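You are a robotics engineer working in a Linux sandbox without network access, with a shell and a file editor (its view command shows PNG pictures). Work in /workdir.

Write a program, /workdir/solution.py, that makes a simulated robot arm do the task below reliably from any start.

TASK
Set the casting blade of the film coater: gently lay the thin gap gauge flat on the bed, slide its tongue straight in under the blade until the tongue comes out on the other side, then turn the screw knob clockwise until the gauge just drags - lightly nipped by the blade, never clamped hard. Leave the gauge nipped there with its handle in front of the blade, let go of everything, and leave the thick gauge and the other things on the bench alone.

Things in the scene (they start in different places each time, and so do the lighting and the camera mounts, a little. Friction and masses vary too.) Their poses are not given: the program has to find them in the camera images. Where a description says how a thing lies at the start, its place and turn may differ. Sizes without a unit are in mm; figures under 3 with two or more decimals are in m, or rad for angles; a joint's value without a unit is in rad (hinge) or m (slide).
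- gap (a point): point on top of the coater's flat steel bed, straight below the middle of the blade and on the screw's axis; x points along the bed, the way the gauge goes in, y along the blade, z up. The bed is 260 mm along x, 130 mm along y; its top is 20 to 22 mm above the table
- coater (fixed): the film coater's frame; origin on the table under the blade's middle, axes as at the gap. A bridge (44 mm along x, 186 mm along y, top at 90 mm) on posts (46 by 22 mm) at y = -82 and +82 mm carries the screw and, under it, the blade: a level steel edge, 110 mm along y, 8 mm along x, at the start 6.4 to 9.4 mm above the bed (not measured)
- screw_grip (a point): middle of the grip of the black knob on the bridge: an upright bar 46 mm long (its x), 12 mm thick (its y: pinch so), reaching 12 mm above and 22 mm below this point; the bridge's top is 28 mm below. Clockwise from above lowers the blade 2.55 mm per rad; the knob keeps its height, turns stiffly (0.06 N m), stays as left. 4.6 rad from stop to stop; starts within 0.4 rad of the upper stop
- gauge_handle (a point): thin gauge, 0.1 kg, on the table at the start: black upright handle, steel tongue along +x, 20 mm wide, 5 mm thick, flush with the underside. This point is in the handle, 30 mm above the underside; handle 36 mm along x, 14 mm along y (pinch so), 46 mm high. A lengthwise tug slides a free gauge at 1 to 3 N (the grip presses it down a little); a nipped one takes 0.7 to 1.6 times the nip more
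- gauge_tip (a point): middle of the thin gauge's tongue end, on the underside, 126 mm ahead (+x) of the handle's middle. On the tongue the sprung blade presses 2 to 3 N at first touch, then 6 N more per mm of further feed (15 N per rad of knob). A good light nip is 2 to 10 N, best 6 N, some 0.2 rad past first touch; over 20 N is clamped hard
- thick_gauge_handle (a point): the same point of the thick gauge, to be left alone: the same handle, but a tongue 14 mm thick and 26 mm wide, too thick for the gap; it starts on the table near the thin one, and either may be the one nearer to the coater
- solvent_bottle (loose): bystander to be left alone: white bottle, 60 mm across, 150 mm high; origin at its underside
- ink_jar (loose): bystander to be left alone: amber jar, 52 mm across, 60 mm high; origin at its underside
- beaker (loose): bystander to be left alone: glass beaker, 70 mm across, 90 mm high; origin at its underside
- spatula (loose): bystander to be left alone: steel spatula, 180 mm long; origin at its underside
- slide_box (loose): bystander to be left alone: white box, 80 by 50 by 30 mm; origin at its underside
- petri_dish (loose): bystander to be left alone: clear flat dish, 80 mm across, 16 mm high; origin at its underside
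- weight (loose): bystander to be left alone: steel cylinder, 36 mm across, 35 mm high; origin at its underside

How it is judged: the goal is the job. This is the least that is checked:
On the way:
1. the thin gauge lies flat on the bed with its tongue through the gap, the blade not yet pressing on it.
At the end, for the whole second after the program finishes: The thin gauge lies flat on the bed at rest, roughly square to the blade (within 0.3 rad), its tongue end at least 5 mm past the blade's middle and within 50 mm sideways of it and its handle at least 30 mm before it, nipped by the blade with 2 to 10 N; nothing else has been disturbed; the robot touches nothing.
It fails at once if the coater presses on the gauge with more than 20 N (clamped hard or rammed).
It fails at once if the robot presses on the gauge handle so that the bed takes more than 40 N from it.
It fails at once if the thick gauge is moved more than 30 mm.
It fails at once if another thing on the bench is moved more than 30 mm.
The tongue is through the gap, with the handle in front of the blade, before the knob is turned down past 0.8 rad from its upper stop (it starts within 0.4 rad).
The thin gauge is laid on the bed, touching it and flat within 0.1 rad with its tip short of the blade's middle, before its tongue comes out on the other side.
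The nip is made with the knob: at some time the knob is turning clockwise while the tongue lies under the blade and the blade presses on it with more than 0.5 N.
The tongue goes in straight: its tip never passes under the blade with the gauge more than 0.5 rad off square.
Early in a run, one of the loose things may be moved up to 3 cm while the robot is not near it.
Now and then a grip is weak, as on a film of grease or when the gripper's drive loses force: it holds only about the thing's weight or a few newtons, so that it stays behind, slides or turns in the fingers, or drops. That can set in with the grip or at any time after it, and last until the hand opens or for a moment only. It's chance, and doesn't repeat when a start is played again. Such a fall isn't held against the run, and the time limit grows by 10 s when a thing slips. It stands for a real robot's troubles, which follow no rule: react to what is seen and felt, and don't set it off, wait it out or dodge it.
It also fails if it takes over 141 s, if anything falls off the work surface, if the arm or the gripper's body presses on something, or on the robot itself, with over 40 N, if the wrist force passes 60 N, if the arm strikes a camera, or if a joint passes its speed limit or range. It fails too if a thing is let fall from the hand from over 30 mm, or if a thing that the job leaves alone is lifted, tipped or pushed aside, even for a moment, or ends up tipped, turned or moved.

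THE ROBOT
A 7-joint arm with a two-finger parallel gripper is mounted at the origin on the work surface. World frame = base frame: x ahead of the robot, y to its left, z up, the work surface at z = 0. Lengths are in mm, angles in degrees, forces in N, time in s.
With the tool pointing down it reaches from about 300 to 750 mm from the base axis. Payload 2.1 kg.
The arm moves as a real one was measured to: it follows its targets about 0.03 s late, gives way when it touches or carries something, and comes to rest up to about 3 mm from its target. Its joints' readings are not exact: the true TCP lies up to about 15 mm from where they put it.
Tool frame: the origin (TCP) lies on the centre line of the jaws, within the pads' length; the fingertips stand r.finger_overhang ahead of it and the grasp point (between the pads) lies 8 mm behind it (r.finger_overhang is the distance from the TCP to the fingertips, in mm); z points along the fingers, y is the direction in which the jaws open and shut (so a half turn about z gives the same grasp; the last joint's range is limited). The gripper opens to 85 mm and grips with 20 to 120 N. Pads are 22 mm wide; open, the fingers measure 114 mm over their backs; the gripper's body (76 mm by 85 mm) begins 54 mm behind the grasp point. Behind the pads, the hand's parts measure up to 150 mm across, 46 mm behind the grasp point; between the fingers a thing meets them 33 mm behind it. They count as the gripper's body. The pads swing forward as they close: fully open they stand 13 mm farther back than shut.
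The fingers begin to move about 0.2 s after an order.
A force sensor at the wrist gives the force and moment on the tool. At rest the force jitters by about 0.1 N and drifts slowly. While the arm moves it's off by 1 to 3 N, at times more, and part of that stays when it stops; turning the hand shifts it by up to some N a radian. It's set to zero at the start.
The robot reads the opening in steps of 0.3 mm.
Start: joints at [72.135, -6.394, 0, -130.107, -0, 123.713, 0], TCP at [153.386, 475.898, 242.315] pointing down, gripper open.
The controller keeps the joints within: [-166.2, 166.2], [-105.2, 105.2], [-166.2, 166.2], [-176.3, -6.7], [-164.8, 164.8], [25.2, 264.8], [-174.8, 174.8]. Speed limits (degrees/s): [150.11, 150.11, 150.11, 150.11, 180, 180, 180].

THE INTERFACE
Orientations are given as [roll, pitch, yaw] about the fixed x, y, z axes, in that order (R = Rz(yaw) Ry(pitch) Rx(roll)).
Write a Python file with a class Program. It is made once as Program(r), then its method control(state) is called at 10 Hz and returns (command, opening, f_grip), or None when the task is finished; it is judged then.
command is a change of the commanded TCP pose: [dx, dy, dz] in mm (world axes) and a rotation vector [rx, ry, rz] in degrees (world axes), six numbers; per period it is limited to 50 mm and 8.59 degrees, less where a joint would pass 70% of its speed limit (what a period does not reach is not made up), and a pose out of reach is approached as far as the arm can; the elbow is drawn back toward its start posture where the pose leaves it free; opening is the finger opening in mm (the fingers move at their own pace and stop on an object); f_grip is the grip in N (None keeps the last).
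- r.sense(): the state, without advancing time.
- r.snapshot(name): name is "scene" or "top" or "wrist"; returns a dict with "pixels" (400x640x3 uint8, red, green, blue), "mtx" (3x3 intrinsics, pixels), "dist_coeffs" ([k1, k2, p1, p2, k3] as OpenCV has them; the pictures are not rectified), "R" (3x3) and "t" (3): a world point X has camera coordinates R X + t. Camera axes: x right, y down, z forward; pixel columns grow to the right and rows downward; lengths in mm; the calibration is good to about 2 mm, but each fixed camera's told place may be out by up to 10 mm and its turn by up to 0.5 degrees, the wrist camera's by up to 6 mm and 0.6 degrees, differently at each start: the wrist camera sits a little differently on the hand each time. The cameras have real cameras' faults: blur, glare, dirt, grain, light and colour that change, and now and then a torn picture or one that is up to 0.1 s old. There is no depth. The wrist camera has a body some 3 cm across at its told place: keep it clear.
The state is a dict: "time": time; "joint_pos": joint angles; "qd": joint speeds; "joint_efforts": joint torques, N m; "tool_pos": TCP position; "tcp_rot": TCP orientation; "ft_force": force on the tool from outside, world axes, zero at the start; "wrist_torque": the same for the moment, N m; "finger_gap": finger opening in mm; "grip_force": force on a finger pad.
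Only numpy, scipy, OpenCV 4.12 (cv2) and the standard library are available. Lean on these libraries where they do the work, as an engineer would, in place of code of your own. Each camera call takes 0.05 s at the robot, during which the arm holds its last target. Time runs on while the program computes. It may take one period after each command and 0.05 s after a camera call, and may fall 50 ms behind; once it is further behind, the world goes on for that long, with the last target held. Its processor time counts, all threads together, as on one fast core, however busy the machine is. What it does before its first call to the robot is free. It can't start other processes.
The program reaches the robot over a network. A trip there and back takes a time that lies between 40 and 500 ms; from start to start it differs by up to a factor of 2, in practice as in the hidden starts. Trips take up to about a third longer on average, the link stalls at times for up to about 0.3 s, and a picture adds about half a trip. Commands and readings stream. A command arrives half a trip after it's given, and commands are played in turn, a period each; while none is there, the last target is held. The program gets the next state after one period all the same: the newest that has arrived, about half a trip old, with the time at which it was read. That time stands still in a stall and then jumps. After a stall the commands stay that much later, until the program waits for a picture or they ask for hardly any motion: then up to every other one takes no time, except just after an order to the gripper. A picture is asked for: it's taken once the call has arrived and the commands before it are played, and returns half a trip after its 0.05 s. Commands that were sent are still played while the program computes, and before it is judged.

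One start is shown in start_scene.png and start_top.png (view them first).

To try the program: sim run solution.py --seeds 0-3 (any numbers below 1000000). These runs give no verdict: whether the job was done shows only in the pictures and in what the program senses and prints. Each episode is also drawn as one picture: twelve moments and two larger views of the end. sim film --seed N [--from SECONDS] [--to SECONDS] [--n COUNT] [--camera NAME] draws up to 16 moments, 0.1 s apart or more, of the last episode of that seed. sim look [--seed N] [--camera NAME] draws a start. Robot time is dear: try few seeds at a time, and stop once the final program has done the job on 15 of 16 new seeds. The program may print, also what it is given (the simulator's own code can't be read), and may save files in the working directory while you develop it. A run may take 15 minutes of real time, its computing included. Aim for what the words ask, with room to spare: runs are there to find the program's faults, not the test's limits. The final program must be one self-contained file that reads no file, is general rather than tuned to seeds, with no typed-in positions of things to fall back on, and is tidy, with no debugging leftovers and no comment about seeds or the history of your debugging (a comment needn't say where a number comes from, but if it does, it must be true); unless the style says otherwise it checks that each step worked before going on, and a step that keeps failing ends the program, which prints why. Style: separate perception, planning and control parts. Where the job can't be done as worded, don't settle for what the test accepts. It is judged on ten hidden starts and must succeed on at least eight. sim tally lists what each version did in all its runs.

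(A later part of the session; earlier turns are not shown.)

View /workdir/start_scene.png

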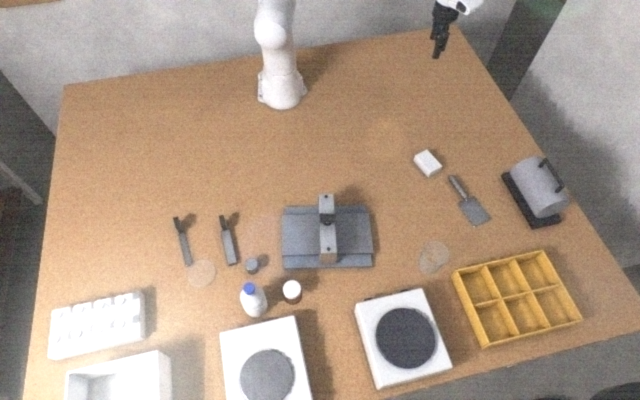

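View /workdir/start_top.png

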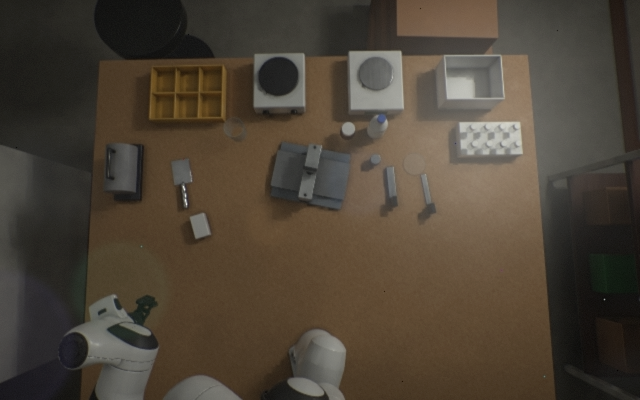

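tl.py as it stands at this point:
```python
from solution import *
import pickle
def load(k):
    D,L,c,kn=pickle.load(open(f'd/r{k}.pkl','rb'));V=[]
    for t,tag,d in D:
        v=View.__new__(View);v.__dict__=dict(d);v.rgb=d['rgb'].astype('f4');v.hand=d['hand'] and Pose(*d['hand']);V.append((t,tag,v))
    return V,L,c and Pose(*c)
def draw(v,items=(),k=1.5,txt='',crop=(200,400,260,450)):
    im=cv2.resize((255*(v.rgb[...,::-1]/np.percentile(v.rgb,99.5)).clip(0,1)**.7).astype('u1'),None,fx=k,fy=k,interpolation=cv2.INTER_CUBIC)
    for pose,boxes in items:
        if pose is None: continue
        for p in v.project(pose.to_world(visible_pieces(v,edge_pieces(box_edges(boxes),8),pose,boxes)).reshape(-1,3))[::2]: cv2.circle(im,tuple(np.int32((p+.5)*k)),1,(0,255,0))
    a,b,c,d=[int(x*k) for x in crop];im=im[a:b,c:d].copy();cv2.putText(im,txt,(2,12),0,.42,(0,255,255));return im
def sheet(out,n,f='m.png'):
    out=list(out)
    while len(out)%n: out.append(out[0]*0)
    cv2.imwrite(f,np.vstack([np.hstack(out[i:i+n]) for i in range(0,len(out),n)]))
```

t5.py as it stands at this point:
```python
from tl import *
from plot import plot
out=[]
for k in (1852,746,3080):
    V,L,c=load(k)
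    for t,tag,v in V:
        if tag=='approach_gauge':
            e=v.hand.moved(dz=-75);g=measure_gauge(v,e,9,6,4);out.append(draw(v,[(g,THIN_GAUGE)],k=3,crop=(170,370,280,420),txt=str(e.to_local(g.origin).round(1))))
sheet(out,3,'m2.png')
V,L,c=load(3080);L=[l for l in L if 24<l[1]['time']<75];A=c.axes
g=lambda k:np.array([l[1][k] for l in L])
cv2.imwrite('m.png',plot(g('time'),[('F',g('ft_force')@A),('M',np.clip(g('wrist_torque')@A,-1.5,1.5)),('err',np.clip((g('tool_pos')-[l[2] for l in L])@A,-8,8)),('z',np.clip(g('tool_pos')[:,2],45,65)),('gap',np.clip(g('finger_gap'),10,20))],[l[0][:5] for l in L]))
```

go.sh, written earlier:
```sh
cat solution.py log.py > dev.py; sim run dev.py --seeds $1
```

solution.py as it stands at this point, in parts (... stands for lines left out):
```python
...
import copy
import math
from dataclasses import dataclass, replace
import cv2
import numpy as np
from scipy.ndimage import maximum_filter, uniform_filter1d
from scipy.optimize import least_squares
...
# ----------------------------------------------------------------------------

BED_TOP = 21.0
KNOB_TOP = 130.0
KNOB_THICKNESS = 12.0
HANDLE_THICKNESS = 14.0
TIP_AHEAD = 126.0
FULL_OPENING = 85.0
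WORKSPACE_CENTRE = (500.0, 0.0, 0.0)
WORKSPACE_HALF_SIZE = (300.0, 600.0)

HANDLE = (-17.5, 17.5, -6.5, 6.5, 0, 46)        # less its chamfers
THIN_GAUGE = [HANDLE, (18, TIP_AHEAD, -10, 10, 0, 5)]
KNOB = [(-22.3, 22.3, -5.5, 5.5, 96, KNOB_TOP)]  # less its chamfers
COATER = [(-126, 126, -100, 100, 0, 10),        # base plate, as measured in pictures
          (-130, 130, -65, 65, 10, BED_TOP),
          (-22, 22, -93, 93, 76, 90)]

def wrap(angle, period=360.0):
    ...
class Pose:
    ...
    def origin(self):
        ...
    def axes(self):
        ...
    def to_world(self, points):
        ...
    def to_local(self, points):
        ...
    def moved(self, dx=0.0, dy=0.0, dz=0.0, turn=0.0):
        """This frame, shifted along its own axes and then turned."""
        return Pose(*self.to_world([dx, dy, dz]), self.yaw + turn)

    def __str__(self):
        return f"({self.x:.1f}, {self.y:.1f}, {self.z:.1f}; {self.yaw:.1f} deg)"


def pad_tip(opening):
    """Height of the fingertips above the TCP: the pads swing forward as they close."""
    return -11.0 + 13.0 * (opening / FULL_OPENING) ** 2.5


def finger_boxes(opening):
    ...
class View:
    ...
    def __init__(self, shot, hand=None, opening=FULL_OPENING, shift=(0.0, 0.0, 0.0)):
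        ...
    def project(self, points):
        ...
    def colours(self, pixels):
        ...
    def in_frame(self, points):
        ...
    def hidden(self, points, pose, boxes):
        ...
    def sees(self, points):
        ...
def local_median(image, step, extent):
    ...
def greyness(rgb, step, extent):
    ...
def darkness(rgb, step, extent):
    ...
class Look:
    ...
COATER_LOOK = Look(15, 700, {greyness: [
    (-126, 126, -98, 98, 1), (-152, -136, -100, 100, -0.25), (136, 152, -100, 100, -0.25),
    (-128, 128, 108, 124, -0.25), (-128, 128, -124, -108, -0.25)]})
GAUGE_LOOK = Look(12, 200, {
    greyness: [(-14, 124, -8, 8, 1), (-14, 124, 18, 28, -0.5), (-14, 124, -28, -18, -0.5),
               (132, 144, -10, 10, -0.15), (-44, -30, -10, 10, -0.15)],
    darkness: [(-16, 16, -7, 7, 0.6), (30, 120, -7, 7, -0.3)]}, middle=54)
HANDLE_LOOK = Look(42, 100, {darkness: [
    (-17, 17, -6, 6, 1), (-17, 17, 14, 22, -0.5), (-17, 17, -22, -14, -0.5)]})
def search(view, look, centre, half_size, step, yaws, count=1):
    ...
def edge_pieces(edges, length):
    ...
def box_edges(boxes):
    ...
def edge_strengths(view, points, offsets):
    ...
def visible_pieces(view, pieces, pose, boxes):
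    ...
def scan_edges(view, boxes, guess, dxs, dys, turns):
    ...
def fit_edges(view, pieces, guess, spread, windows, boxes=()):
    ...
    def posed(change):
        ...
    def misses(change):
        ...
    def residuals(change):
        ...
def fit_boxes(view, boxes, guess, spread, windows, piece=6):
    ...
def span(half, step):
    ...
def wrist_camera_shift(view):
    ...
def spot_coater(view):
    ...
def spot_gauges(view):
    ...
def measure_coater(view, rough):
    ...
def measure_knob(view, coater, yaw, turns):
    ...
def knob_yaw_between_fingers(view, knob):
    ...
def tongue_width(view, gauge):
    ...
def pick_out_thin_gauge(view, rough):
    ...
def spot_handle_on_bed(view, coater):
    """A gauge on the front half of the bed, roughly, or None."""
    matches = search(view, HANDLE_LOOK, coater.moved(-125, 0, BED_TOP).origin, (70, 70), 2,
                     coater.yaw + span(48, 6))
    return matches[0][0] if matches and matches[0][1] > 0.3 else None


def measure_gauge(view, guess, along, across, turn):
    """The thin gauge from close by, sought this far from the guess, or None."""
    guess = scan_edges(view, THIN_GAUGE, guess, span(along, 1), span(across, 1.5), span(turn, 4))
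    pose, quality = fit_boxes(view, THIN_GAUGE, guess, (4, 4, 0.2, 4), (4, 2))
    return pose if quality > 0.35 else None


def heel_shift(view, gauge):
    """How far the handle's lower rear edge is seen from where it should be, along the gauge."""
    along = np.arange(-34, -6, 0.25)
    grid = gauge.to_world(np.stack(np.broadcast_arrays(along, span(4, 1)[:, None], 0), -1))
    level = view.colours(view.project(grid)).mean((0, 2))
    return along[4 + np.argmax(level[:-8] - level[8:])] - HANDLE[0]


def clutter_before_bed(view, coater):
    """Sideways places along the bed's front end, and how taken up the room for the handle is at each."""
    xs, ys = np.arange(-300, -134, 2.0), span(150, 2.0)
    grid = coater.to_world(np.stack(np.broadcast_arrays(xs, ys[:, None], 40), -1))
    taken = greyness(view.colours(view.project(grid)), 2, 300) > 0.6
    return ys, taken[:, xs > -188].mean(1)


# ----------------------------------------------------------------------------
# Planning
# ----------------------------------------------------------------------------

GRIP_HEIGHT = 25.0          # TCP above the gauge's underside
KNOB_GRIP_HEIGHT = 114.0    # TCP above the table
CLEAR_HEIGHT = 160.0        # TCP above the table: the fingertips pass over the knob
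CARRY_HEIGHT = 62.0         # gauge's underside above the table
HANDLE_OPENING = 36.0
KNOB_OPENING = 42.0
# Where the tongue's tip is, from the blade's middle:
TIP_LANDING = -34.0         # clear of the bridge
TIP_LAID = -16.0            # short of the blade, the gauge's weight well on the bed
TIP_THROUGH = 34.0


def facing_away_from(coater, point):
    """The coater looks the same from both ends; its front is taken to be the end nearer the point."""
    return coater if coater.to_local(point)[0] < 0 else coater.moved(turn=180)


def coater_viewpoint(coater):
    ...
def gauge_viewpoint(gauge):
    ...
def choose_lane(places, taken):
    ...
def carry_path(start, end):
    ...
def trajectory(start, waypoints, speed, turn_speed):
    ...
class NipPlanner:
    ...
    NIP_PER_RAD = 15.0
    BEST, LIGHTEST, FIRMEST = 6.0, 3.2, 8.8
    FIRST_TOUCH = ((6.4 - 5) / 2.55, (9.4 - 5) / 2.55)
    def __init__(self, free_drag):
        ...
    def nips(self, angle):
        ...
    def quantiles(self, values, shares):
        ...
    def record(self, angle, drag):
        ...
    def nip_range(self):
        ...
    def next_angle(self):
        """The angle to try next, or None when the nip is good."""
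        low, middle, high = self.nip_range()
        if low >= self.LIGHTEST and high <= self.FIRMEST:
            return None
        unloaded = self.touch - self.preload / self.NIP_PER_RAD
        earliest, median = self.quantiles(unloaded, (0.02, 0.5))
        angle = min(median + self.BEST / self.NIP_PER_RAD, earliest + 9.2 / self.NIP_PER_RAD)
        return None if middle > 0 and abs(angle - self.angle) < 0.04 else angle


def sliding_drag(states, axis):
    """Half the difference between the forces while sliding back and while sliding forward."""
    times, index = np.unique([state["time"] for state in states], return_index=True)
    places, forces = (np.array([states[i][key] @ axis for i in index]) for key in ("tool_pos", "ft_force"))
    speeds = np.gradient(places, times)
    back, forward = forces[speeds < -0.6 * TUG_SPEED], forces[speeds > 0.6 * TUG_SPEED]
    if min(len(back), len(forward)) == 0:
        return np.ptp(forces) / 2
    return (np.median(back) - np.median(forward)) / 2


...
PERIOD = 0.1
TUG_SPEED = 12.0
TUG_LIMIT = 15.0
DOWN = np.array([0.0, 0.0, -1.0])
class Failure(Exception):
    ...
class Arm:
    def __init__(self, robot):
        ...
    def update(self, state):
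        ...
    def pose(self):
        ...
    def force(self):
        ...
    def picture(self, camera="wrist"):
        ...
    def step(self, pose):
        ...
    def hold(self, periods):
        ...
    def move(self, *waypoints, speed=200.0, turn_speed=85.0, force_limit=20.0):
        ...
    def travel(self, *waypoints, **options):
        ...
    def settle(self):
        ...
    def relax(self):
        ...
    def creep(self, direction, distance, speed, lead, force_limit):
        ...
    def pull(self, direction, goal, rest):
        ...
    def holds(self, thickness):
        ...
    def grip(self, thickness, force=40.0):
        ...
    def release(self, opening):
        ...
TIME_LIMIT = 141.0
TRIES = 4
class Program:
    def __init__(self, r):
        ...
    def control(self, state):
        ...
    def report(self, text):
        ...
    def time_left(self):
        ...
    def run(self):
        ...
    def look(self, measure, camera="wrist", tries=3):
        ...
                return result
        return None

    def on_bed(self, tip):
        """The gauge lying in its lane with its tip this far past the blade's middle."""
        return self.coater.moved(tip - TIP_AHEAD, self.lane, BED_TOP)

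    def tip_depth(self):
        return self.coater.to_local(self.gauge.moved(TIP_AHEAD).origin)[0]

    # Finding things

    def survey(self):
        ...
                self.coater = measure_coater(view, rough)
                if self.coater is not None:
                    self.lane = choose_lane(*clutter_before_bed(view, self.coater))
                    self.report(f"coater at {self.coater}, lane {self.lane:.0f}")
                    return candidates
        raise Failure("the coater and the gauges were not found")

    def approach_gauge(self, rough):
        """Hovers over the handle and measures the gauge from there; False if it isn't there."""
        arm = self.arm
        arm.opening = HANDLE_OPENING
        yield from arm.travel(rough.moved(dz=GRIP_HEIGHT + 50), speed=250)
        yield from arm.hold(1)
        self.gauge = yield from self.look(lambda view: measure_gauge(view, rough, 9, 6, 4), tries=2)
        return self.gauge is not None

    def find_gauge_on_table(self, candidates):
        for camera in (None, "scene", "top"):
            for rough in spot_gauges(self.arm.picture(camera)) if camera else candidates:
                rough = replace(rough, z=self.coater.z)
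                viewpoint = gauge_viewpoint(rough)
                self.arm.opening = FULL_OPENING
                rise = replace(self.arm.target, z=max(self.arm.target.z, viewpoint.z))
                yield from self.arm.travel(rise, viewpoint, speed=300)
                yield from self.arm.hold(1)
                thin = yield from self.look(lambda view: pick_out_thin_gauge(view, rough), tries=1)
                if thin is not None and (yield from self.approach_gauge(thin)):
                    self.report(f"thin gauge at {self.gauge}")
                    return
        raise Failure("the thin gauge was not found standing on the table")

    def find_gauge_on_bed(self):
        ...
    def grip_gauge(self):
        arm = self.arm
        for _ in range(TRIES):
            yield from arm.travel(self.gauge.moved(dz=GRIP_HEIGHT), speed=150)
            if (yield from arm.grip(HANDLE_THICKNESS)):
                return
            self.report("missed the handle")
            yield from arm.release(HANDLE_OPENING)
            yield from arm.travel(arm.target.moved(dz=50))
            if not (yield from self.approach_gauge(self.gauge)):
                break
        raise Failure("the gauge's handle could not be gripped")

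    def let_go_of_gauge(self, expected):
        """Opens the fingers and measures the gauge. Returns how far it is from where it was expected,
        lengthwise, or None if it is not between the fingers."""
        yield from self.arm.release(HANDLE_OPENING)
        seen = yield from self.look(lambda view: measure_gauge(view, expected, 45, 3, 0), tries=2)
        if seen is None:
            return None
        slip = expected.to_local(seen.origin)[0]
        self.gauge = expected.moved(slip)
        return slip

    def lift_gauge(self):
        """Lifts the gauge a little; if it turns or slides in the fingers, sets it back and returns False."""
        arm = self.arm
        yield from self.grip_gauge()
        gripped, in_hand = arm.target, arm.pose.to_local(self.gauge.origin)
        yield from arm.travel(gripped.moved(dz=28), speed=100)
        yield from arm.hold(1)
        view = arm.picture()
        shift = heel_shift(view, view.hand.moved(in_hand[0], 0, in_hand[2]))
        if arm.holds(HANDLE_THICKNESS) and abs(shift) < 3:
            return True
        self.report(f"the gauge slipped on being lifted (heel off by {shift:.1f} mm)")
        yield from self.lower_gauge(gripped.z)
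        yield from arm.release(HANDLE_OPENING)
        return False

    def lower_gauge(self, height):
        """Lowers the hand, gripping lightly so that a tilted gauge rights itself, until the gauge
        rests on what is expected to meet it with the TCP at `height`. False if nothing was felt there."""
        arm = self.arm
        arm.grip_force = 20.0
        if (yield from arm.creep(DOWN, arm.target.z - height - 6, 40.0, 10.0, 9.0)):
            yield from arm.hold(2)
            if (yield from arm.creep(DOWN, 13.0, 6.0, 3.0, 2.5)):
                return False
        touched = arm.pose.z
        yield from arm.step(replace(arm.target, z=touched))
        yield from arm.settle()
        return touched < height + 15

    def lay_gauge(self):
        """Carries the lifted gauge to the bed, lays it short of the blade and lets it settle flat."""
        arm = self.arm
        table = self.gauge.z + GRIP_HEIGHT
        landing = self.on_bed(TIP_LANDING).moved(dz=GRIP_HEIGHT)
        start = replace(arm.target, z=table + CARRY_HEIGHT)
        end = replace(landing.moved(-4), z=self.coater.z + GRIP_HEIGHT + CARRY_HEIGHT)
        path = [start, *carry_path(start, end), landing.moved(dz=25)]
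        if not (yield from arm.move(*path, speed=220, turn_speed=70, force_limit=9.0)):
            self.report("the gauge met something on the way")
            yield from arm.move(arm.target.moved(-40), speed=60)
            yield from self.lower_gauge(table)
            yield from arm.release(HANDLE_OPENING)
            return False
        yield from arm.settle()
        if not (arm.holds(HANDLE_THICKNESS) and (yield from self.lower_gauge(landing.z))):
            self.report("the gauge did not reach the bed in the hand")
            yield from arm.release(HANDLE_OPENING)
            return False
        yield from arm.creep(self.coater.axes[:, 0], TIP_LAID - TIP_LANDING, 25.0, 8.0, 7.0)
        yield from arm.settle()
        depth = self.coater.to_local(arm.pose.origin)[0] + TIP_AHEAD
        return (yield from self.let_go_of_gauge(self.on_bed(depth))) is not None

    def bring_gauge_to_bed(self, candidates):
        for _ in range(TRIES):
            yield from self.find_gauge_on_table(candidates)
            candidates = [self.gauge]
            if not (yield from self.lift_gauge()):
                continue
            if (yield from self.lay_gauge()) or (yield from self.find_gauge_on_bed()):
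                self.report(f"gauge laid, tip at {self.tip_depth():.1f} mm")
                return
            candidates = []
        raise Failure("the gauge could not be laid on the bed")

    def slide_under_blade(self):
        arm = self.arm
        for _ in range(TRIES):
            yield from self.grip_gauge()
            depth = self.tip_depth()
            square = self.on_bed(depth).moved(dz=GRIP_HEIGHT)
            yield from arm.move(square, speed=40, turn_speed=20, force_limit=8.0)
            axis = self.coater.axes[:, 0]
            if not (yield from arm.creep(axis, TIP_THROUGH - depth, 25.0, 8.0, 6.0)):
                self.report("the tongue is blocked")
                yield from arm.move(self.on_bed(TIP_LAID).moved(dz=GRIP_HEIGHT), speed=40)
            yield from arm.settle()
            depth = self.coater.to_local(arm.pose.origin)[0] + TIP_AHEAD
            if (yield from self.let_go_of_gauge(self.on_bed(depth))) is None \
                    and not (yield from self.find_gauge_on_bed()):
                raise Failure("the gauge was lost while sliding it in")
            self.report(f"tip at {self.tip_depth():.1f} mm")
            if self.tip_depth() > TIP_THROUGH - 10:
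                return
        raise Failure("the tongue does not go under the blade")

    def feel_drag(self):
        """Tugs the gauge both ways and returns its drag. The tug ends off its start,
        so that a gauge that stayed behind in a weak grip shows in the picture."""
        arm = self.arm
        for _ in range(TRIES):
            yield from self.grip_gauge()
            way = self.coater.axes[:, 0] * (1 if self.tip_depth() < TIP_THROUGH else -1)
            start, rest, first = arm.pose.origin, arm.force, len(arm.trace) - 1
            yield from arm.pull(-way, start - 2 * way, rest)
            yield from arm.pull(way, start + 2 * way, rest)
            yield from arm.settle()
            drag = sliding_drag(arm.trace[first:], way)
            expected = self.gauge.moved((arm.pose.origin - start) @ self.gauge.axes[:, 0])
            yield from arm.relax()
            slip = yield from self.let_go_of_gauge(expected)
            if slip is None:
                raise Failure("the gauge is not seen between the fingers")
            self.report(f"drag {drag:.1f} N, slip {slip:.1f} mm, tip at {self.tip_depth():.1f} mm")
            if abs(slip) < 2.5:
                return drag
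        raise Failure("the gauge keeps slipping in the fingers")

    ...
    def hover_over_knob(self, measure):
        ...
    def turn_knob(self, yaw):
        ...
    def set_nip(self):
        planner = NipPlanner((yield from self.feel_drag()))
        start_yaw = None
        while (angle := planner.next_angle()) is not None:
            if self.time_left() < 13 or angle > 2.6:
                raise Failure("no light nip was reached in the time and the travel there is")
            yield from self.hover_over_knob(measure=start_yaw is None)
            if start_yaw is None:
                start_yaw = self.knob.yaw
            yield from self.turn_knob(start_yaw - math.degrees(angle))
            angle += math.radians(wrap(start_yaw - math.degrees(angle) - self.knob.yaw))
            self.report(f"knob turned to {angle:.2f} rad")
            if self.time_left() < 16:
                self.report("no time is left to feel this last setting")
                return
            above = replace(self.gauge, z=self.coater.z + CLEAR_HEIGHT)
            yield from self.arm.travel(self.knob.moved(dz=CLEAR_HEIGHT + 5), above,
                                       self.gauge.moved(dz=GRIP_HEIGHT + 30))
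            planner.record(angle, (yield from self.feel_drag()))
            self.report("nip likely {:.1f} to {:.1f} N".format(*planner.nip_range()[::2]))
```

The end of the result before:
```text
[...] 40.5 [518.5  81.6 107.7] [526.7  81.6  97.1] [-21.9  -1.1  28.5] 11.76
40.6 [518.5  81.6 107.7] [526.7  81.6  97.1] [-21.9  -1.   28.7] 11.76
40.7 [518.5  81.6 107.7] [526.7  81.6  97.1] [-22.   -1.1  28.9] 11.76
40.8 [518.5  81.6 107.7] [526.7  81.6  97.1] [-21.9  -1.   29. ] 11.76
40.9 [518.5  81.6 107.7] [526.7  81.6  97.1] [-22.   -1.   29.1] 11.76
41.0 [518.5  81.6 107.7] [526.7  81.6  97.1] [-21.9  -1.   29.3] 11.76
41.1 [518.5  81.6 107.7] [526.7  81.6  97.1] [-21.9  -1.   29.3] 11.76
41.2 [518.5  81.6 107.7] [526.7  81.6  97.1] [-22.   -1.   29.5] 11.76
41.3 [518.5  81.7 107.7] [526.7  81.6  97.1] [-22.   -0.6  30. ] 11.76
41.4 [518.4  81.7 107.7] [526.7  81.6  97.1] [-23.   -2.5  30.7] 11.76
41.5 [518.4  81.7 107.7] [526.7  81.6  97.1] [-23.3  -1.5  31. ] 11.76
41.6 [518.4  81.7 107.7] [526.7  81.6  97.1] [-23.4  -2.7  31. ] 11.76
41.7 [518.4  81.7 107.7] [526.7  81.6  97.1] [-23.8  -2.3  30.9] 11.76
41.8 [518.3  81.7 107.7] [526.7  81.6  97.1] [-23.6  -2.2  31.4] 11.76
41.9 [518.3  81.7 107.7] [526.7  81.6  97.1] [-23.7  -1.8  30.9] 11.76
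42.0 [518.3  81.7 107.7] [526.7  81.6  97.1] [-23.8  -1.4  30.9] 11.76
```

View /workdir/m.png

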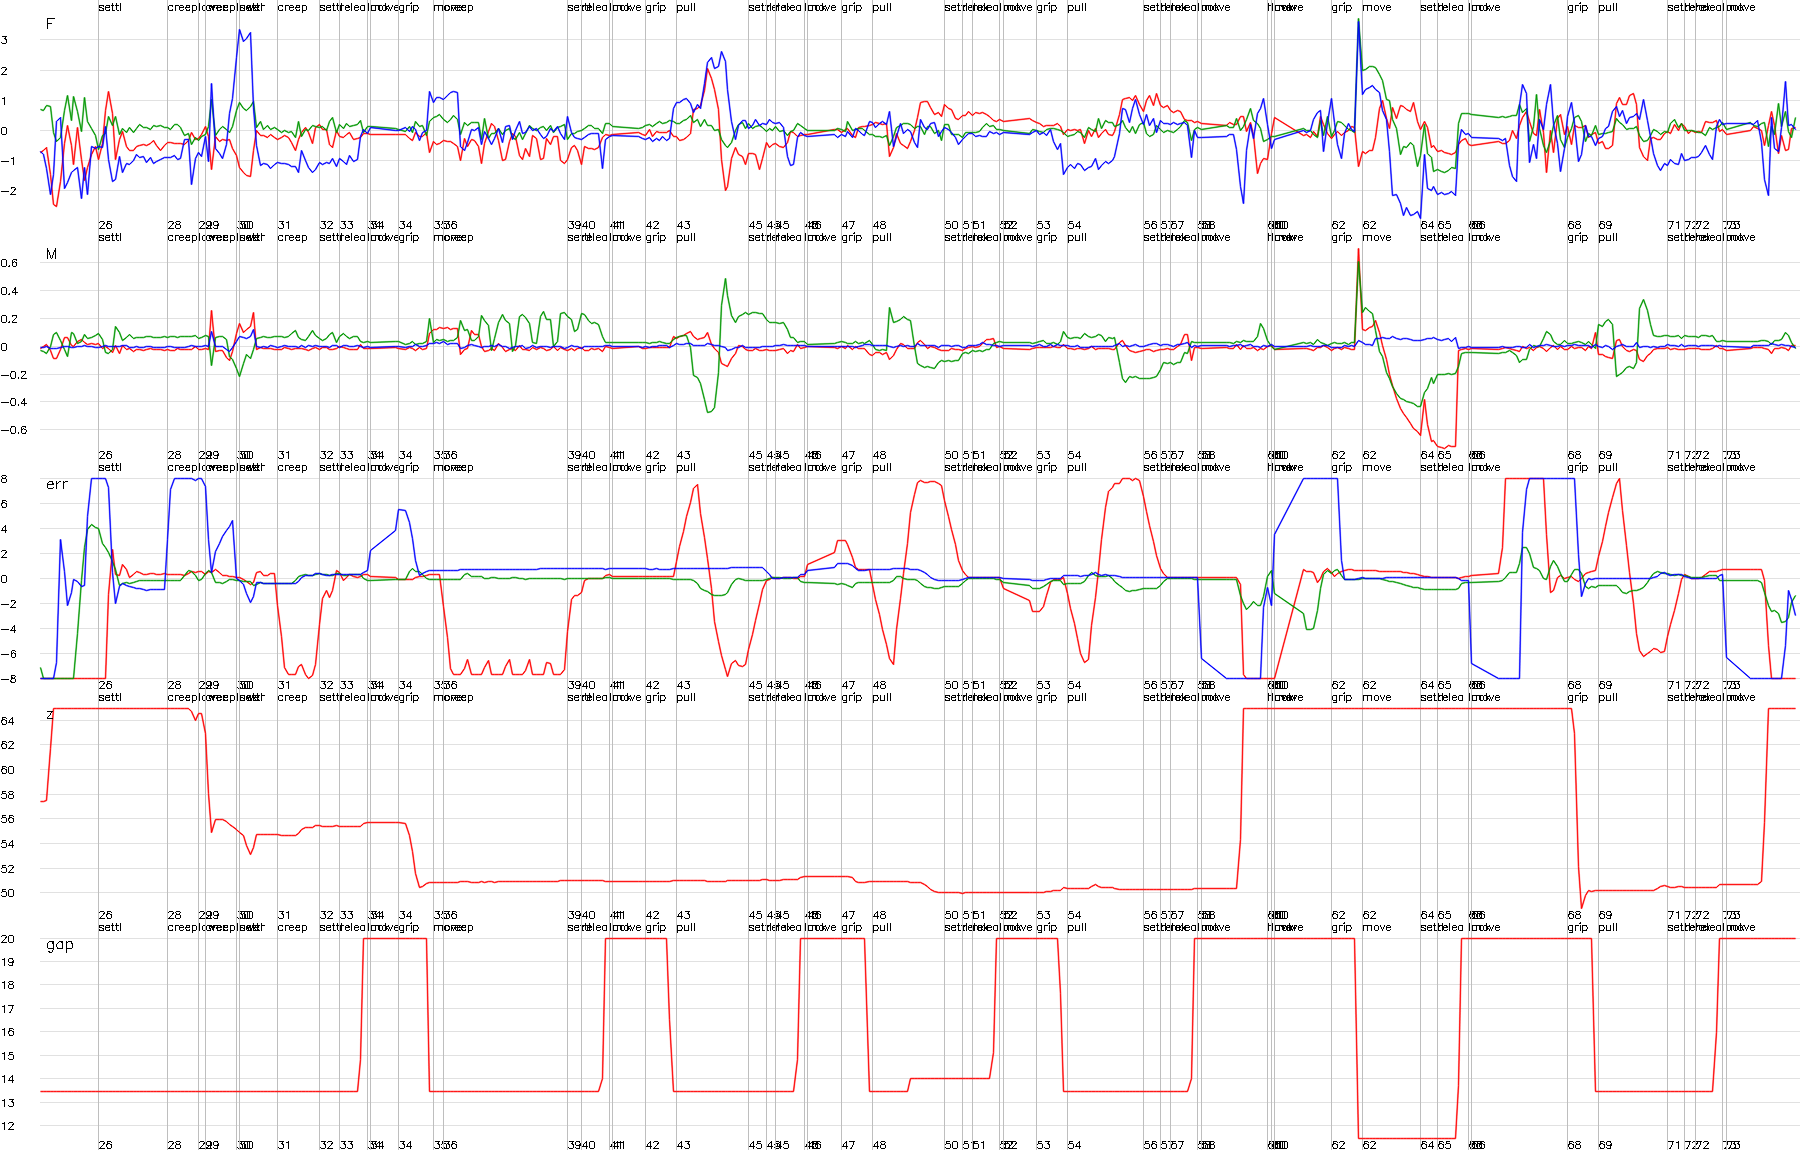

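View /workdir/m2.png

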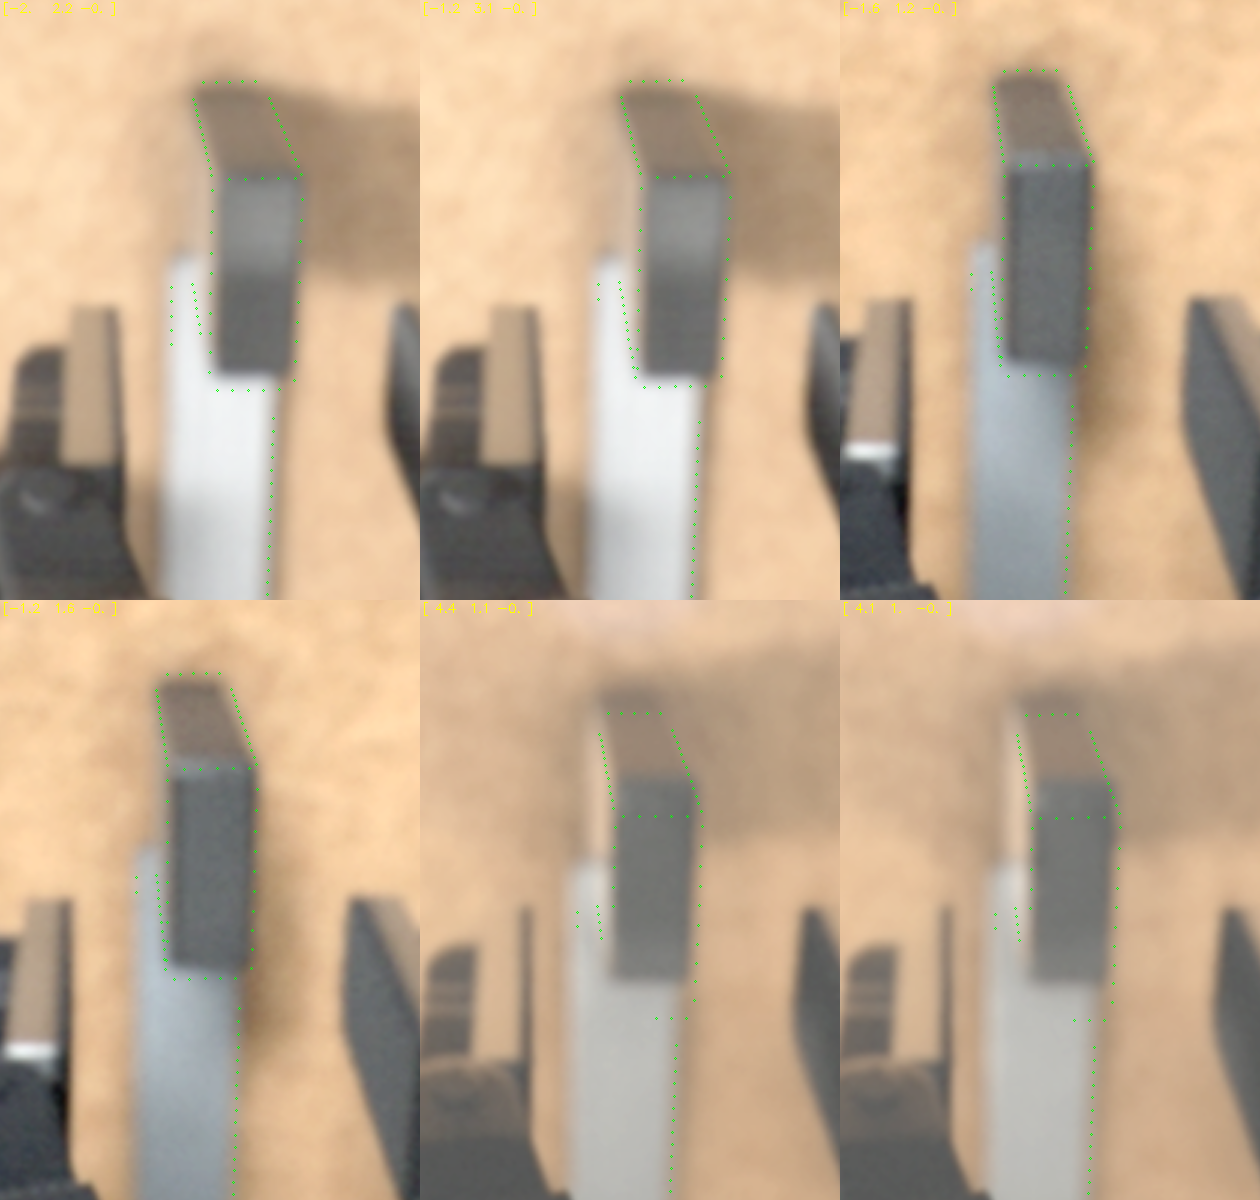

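```bash
cd /workdir; cat > ed.py <<'E'
def edit(*pairs):
    s=open('solution.py').read()
    for a,b in zip(pairs[::2],pairs[1::2]):
        if isinstance(a,tuple):
            i=s.index(a[0]);j=s.index(a[1],i);s=s[:i]+b+s[j:]
        else:
            assert a in s,a
            s=s.replace(a,b)
    open('solution.py','w').write(s)
E
python3 - <<'E'
from ed import edit
edit("HANDLE = (-17.5, 17.5, -6.5, 6.5, 0, 46)        # less its chamfers","HANDLE = (-17, 17, -6.3, 6.3, 0, 45.5)          # less its chamfers",
("def measure_gauge(","def clutter_before_bed"),'''def brightness_step(view, gauge, xs, z, sign):
    """Where along the gauge's centre line, at this height, the picture most clearly gets brighter
    (sign 1) or darker (-1); None if it nowhere does."""
    grid = gauge.to_world(np.stack(np.broadcast_arrays(xs, span(3, 1)[:, None], z), -1))
    level = view.colours(view.project(grid)).mean((0, 2))
    rise = sign * (level[12:] - level[:-12]) * view.in_frame(grid[3, 6:-6])
    return xs[6 + rise.argmax()] if rise.max() > 0.06 * level.mean() else None


def measure_gauge(view, guess, along, across, turn):
    """The thin gauge from close by, sought this far from the guess, or None.
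    The front edge of the handle's top, dark against the tongue, fixes it lengthwise."""
    guess = scan_edges(view, THIN_GAUGE, guess, span(along, 1.5), span(across, 1.5), span(turn, 4))
    pose, quality = fit_boxes(view, THIN_GAUGE, guess, (4, 4, 0.2, 4), (4, 2))
    front = brightness_step(view, pose, HANDLE[1] + span(13, 0.2), HANDLE[5], 1)
    if quality < 0.3:
        return None
    return pose if front is None else pose.moved(front - HANDLE[1])


def heel_place(view):
    """Where the held handle's lower rear edge is seen, along the hand; it moves if the gauge tilts or slides."""
    return brightness_step(view, gauge_in(view.hand), HANDLE[0] + span(14, 0.2), 0, -1)


''',
"def pad_tip(",'''def grip_on(gauge):
    return gauge.moved(GRIP_AHEAD, 0, GRIP_HEIGHT)


def gauge_in(hand):
    return hand.moved(-GRIP_AHEAD, 0, -GRIP_HEIGHT)


def pad_tip(''',
"GRIP_HEIGHT = 25.0          # TCP above the gauge's underside\n","",
"FULL_OPENING = 85.0\n","FULL_OPENING = 85.0\nGRIP_AHEAD, GRIP_HEIGHT = 3.0, 25.0              # the TCP from the middle of the handle's underside\n",
"rough.moved(dz=GRIP_HEIGHT + 50)","grip_on(rough).moved(dz=50)",
"self.gauge.moved(dz=GRIP_HEIGHT)","grip_on(self.gauge)",
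"self.gauge.moved(dz=GRIP_HEIGHT + 30)","grip_on(self.gauge).moved(dz=30)",
"self.on_bed(TIP_LANDING).moved(dz=GRIP_HEIGHT)","grip_on(self.on_bed(TIP_LANDING))",
"self.on_bed(TIP_LAID).moved(dz=GRIP_HEIGHT)","grip_on(self.on_bed(TIP_LAID))",
"self.on_bed(depth).moved(dz=GRIP_HEIGHT)","grip_on(self.on_bed(depth))",
"above = replace(self.gauge, z","above = replace(grip_on(self.gauge), z",
"""        depth = self.coater.to_local(arm.pose.origin)[0] + TIP_AHEAD
        return (yield from self.let_go_of_gauge(self.on_bed(depth))) is not None""","        return (yield from self.let_go_of_gauge(self.held_on_bed())) is not None",
"""            depth = self.coater.to_local(arm.pose.origin)[0] + TIP_AHEAD
            if (yield from self.let_go_of_gauge(self.on_bed(depth)))""","            if (yield from self.let_go_of_gauge(self.held_on_bed()))",
"    def tip_depth(self):",'''    def held_on_bed(self):
        """Where on the bed the gauge is if it has kept its place in the fingers."""
        return self.on_bed(self.coater.to_local(gauge_in(self.arm.pose).origin)[0] + TIP_AHEAD)

    def tip_depth(self):''',
"expected, 45, 3, 0","expected, 57, 3, 0",
("        gripped, in_hand =","        yield from self.lower_gauge(gripped.z)"),'''        gripped = arm.target
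        before = yield from self.look(heel_place, tries=2)
        yield from arm.travel(gripped.moved(dz=28), speed=100)
        after = yield from self.look(heel_place, tries=2)
        if arm.holds(HANDLE_THICKNESS) and (None in (before, after) or abs(after - before) < 2.2):
            return True
        self.report("the gauge slipped on being lifted")
''',
"arm.target.z - height - 6, 40.0","arm.target.z - height - 9, 40.0","DOWN, 13.0, 6.0, 3.0, 2.5","DOWN, 17.0, 7.0, 3.0, 2.5",
"z=touched))","z=touched - 0.3))","height + 15","height + 18",
("def sliding_drag","    speeds = np.gradient"),'''def sliding_drag(states, axis, unloaded):
    """Half the difference between the forces while sliding back and while sliding forward,
    less the share that comes from the grip pressing the gauge down."""
    times, index = np.unique([state["time"] for state in states], return_index=True)
    places = np.array([states[i]["tool_pos"] for i in index]) @ axis
    loads = np.array([states[i]["ft_force"] for i in index]) - unloaded
    forces, pressed = loads @ axis, BED_FRICTION * np.maximum(loads[:, 2], -1.0)
''',
"back, forward = forces[speeds < -0.6 * TUG_SPEED], forces[speeds > 0.6 * TUG_SPEED]","back, forward = (forces - pressed)[speeds < -0.6 * TUG_SPEED], (forces + pressed)[speeds > 0.6 * TUG_SPEED]",
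"TIP_THROUGH = 34.0\n","TIP_THROUGH = 34.0\nBED_FRICTION = 0.55         # half the middle of the stated drag per nip, which has two rubbing faces\n",
"            drag = sliding_drag(arm.trace[first:], way)\n","            strokes = arm.trace[first:]\n",
'''            self.report(f"drag {drag''','''            drag = sliding_drag(strokes, way, arm.force)
            self.report(f"drag {drag''',
"earliest + 9.2 /","earliest + 9.0 /")
E
cat > t5.py <<'E'
from tl import *
import time
out=[]
for k in (1852,746,3080):
    V,L,c=load(k)
    for t,tag,v in V:
        if tag=='lift_gauge': print(k,heel_place(v))
        if tag in('let_go_of_gauge','approach_gauge'):
            e=v.hand.moved(dz=-25 if tag[0]=='l' else -75);t0=time.process_time();g=measure_gauge(v,e,57,3,0);t0=time.process_time()-t0
            out.append(draw(v,[(g,THIN_GAUGE)],txt=f'{k} {t:.0f} {e.to_local(g.origin).round(1)} {t0:.2f}'))
sheet(out,6)
E
python3 t5.py
```

View /workdir/m.png

```text
1852 -17.800000000000047
1852 -14.600000000000058
746 -11.20000000000007
746 -14.00000000000006
3080 -10.800000000000072
3080 -13.200000000000063
```

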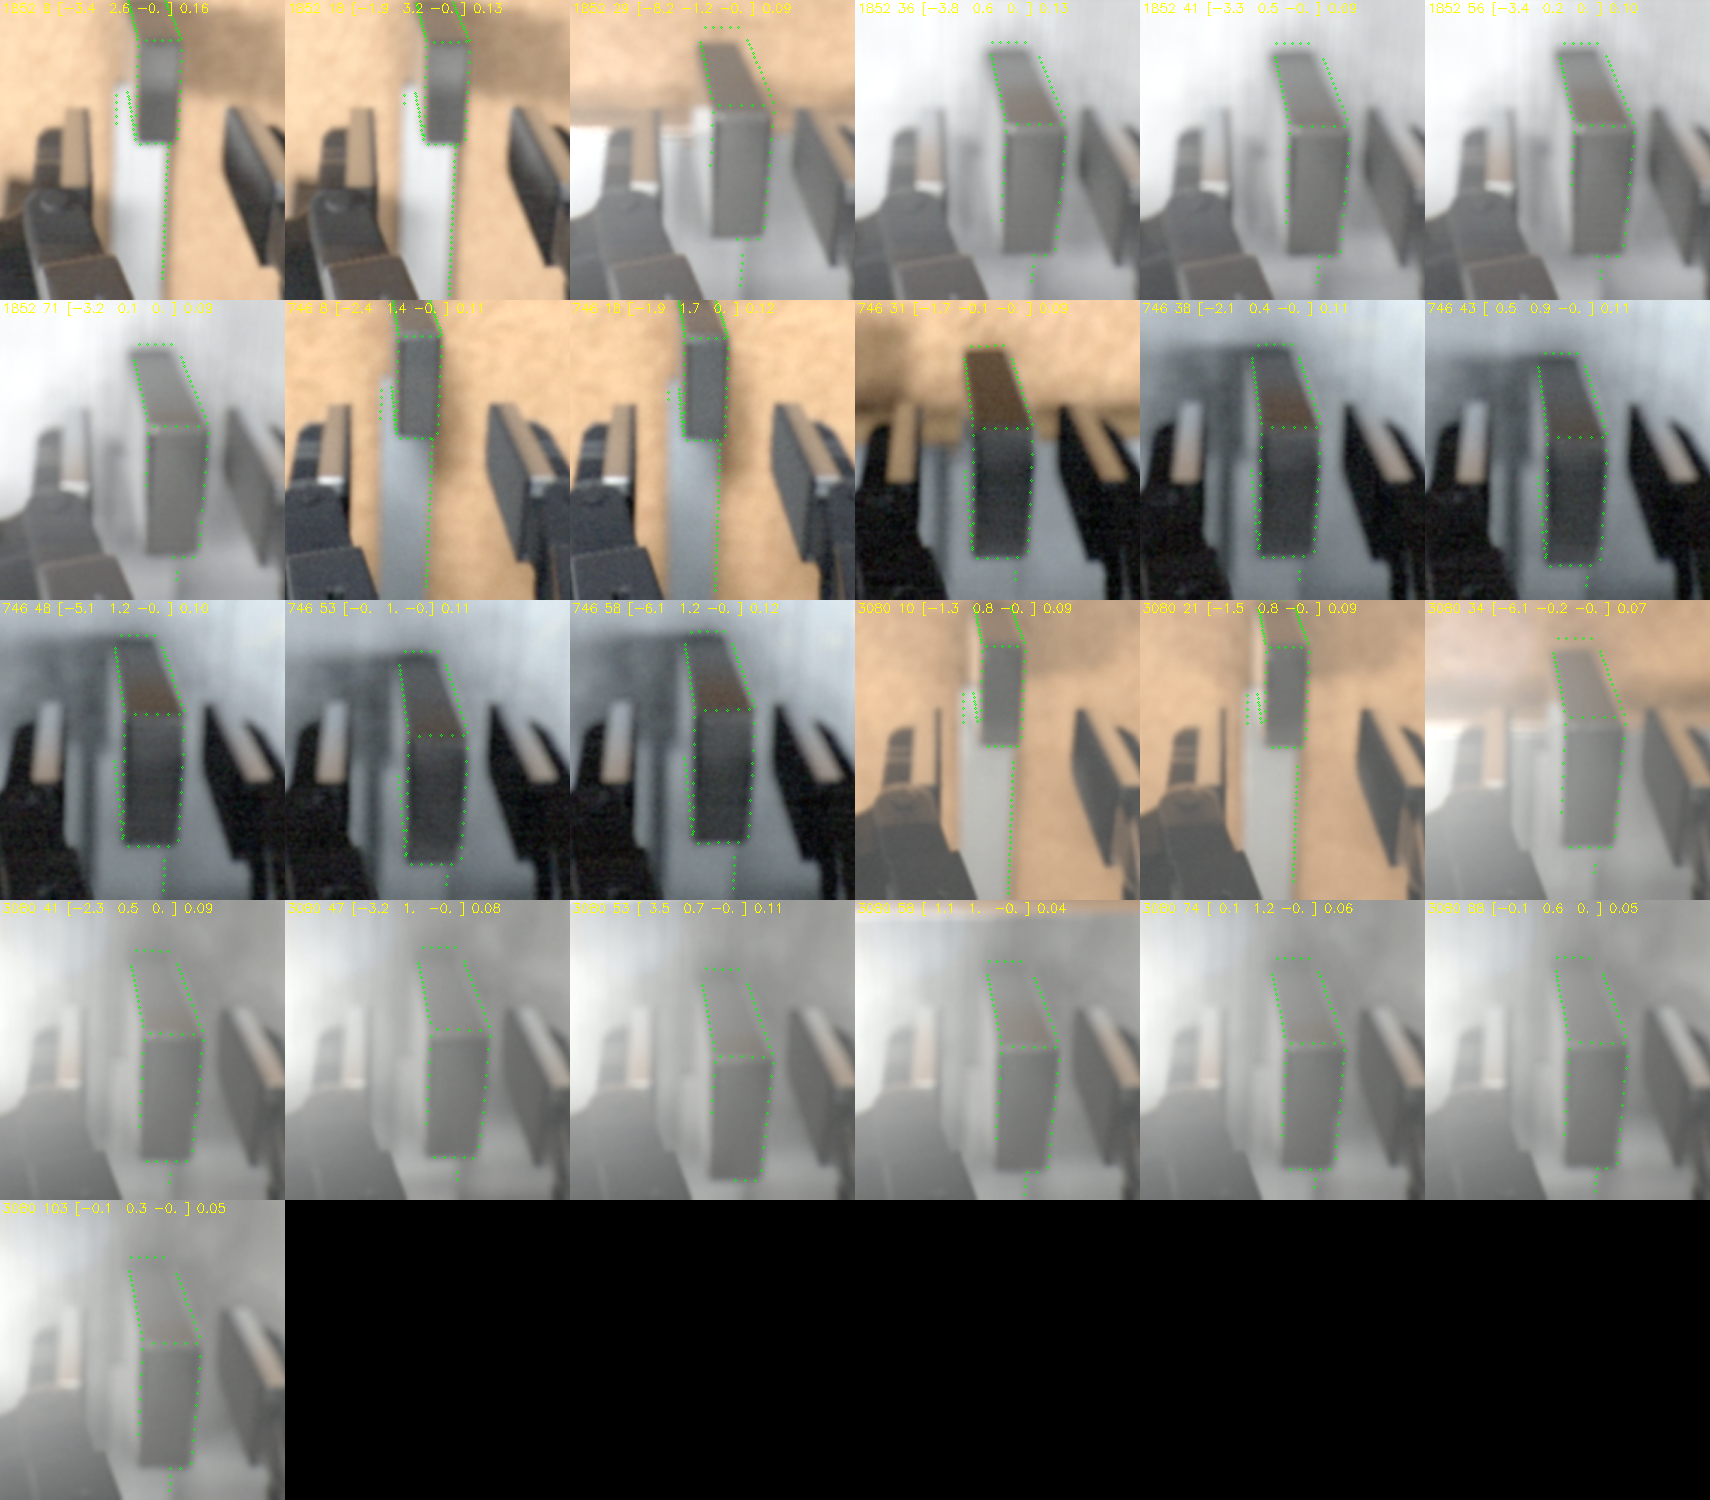

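```bash
cd /workdir; sh go.sh 3-8
```

```text
seed 3: ran (122.65 s, 0.88 s of it while the program computed)
  peaks (forces smoothed over 0.04 s; joint_speed as a share of its limit): {'wrist_N': 9.35, 'joint_speed': 0.53}
  printed:
       4.5 s  coater at (586.2, 13.7, 5.5; 93.7 deg), lane 0
      10.1 s  thin gauge at (514.6, -299.2, 5.9; 348.0 deg)
      13.6 s  the gauge slipped on being lifted
      21.5 s  thin gauge at (514.2, -297.9, 6.0; 347.9 deg)
      25.1 s  the gauge slipped on being lifted
      32.6 s  thin gauge at (513.8, -296.7, 5.9; 347.8 deg)
      36.1 s  the gauge slipped on being lifted
      44.1 s  thin gauge at (513.0, -295.2, 5.8; 347.5 deg)
      58.1 s  gauge laid, tip at -15.6 mm
      65.7 s  tip at 33.2 mm
      71.4 s  drag 0.7 N, slip 0.1 mm, tip at 42.1 mm
      79.3 s  knob turned to 0.97 rad
      87.5 s  drag 0.7 N, slip -0.1 mm, tip at 33.9 mm
      87.5 s  nip likely 0.0 to 0.0 N
      93.9 s  knob turned to 1.41 rad
     103.4 s  drag 8.5 N, slip -0.8 mm, tip at 40.8 mm
     103.4 s  nip likely 4.3 to 9.1 N
     109.6 s  knob turned to 1.37 rad
     119.5 s  drag 8.1 N, slip 0.4 mm, tip at 33.3 mm
     119.5 s  nip likely 4.2 to 8.5 N
    log 1317
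seed 4: ran (50.67 s, 0.38 s of it while the program computed)
  peaks (forces smoothed over 0.04 s; joint_speed as a share of its limit): {'wrist_N': 9.27, 'joint_speed': 0.29}
  printed:
       4.3 s  coater at (609.8, 108.7, 7.5; 75.4 deg), lane 0
       8.4 s  thin gauge at (512.0, -275.1, 7.6; -0.4 deg)
      11.6 s  the gauge slipped on being lifted
      19.7 s  thin gauge at (511.1, -274.3, 8.0; -0.1 deg)
      23.0 s  the gauge slipped on being lifted
      30.8 s  thin gauge at (510.3, -273.3, 8.0; 0.0 deg)
      34.0 s  the gauge slipped on being lifted
      41.8 s  thin gauge at (509.5, -272.5, 8.0; 0.2 deg)
      45.0 s  the gauge slipped on being lifted
      49.0 s  giving up: the gauge could not be laid on the bed
    log 756
seed 5: ran (67.68 s, 0.41 s of it while the program computed)
  peaks (forces smoothed over 0.04 s; joint_speed as a share of its limit): {'wrist_N': 7.99, 'joint_speed': 0.51}
  printed:
       4.5 s  coater at (624.6, -25.8, 5.1; 74.2 deg), lane 0
       8.5 s  thin gauge at (345.1, -284.8, 5.1; 2.7 deg)
      22.3 s  gauge laid, tip at -15.3 mm
      29.1 s  tip at 34.0 mm
      34.5 s  drag 0.5 N, slip 0.4 mm, tip at 42.1 mm
      42.0 s  knob turned to 0.97 rad
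      49.3 s  drag 0.7 N, slip -0.4 mm, tip at 34.2 mm
      49.3 s  nip likely 0.0 to 0.0 N
      55.7 s  knob turned to 1.41 rad
      64.6 s  drag 6.3 N, slip -0.2 mm, tip at 26.0 mm
      64.6 s  nip likely 3.2 to 8.6 N
    log 1174
seed 6: ran (46.4 s, 0.27 s of it while the program computed)
  peaks (forces smoothed over 0.04 s; joint_speed as a share of its limit): {'wrist_N': 7.95, 'joint_speed': 0.27}
  printed:
       3.9 s  coater at (520.6, 14.0, 5.4; 86.2 deg), lane 0
       7.7 s  thin gauge at (417.1, -333.2, 5.7; 336.0 deg)
      10.7 s  the gauge slipped on being lifted
      18.2 s  thin gauge at (416.4, -332.1, 5.8; 336.0 deg)
      21.2 s  the gauge slipped on being lifted
      28.5 s  thin gauge at (415.6, -330.8, 5.9; 335.7 deg)
      31.5 s  the gauge slipped on being lifted
      37.9 s  thin gauge at (414.1, -330.4, 5.7; 335.7 deg)
      40.9 s  the gauge slipped on being lifted
      44.8 s  giving up: the gauge could not be laid on the bed
    log 3565
seed 7: ran (52.93 s, 0.17 s of it while the program computed)
  peaks (forces smoothed over 0.04 s; joint_speed as a share of its limit): {'wrist_N': 11.02, 'joint_speed': 0.26}
  printed:
       4.4 s  coater at (551.7, 29.6, 4.4; 80.8 deg), lane 0
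       8.3 s  thin gauge at (466.7, -242.3, 4.9; 345.9 deg)
      12.1 s  the gauge slipped on being lifted
      20.3 s  thin gauge at (465.7, -241.1, 4.9; 346.3 deg)
      23.8 s  the gauge slipped on being lifted
      31.8 s  thin gauge at (464.4, -239.6, 4.9; 346.5 deg)
      35.4 s  the gauge slipped on being lifted
      43.2 s  thin gauge at (462.5, -238.5, 4.9; 347.0 deg)
      46.9 s  the gauge slipped on being lifted
      51.2 s  giving up: the gauge could not be laid on the bed
    log 1619
seed 8: ran (51.52 s, 0.19 s of it while the program computed)
  peaks (forces smoothed over 0.04 s; joint_speed as a share of its limit): {'wrist_N': 11.8, 'joint_speed': 0.29}
  printed:
       4.3 s  coater at (439.0, 59.8, 3.8; 101.2 deg), lane 0
       8.1 s  thin gauge at (410.2, -197.9, 4.2; -4.6 deg)
      11.5 s  the gauge slipped on being lifted
      19.4 s  thin gauge at (409.3, -196.0, 4.5; -5.0 deg)
      22.8 s  the gauge slipped on being lifted
      30.8 s  thin gauge at (408.4, -194.3, 4.5; -5.2 deg)
      34.2 s  the gauge slipped on being lifted
      42.2 s  thin gauge at (407.6, -192.7, 4.4; -5.5 deg)
      45.6 s  the gauge slipped on being lifted
      49.8 s  giving up: the gauge could not be laid on the bed
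    log 4688
seed 3 drawn, picture: /workdir/pics/film_13_3.png
seed 4 drawn, picture: /workdir/pics/film_13_4.png
seed 5 drawn, picture: /workdir/pics/film_13_5.png
seed 6 drawn, picture: /workdir/pics/film_13_6.png
seed 7 drawn, picture: /workdir/pics/film_13_7.png
seed 8 drawn, picture: /workdir/pics/film_13_8.png
6 run
```

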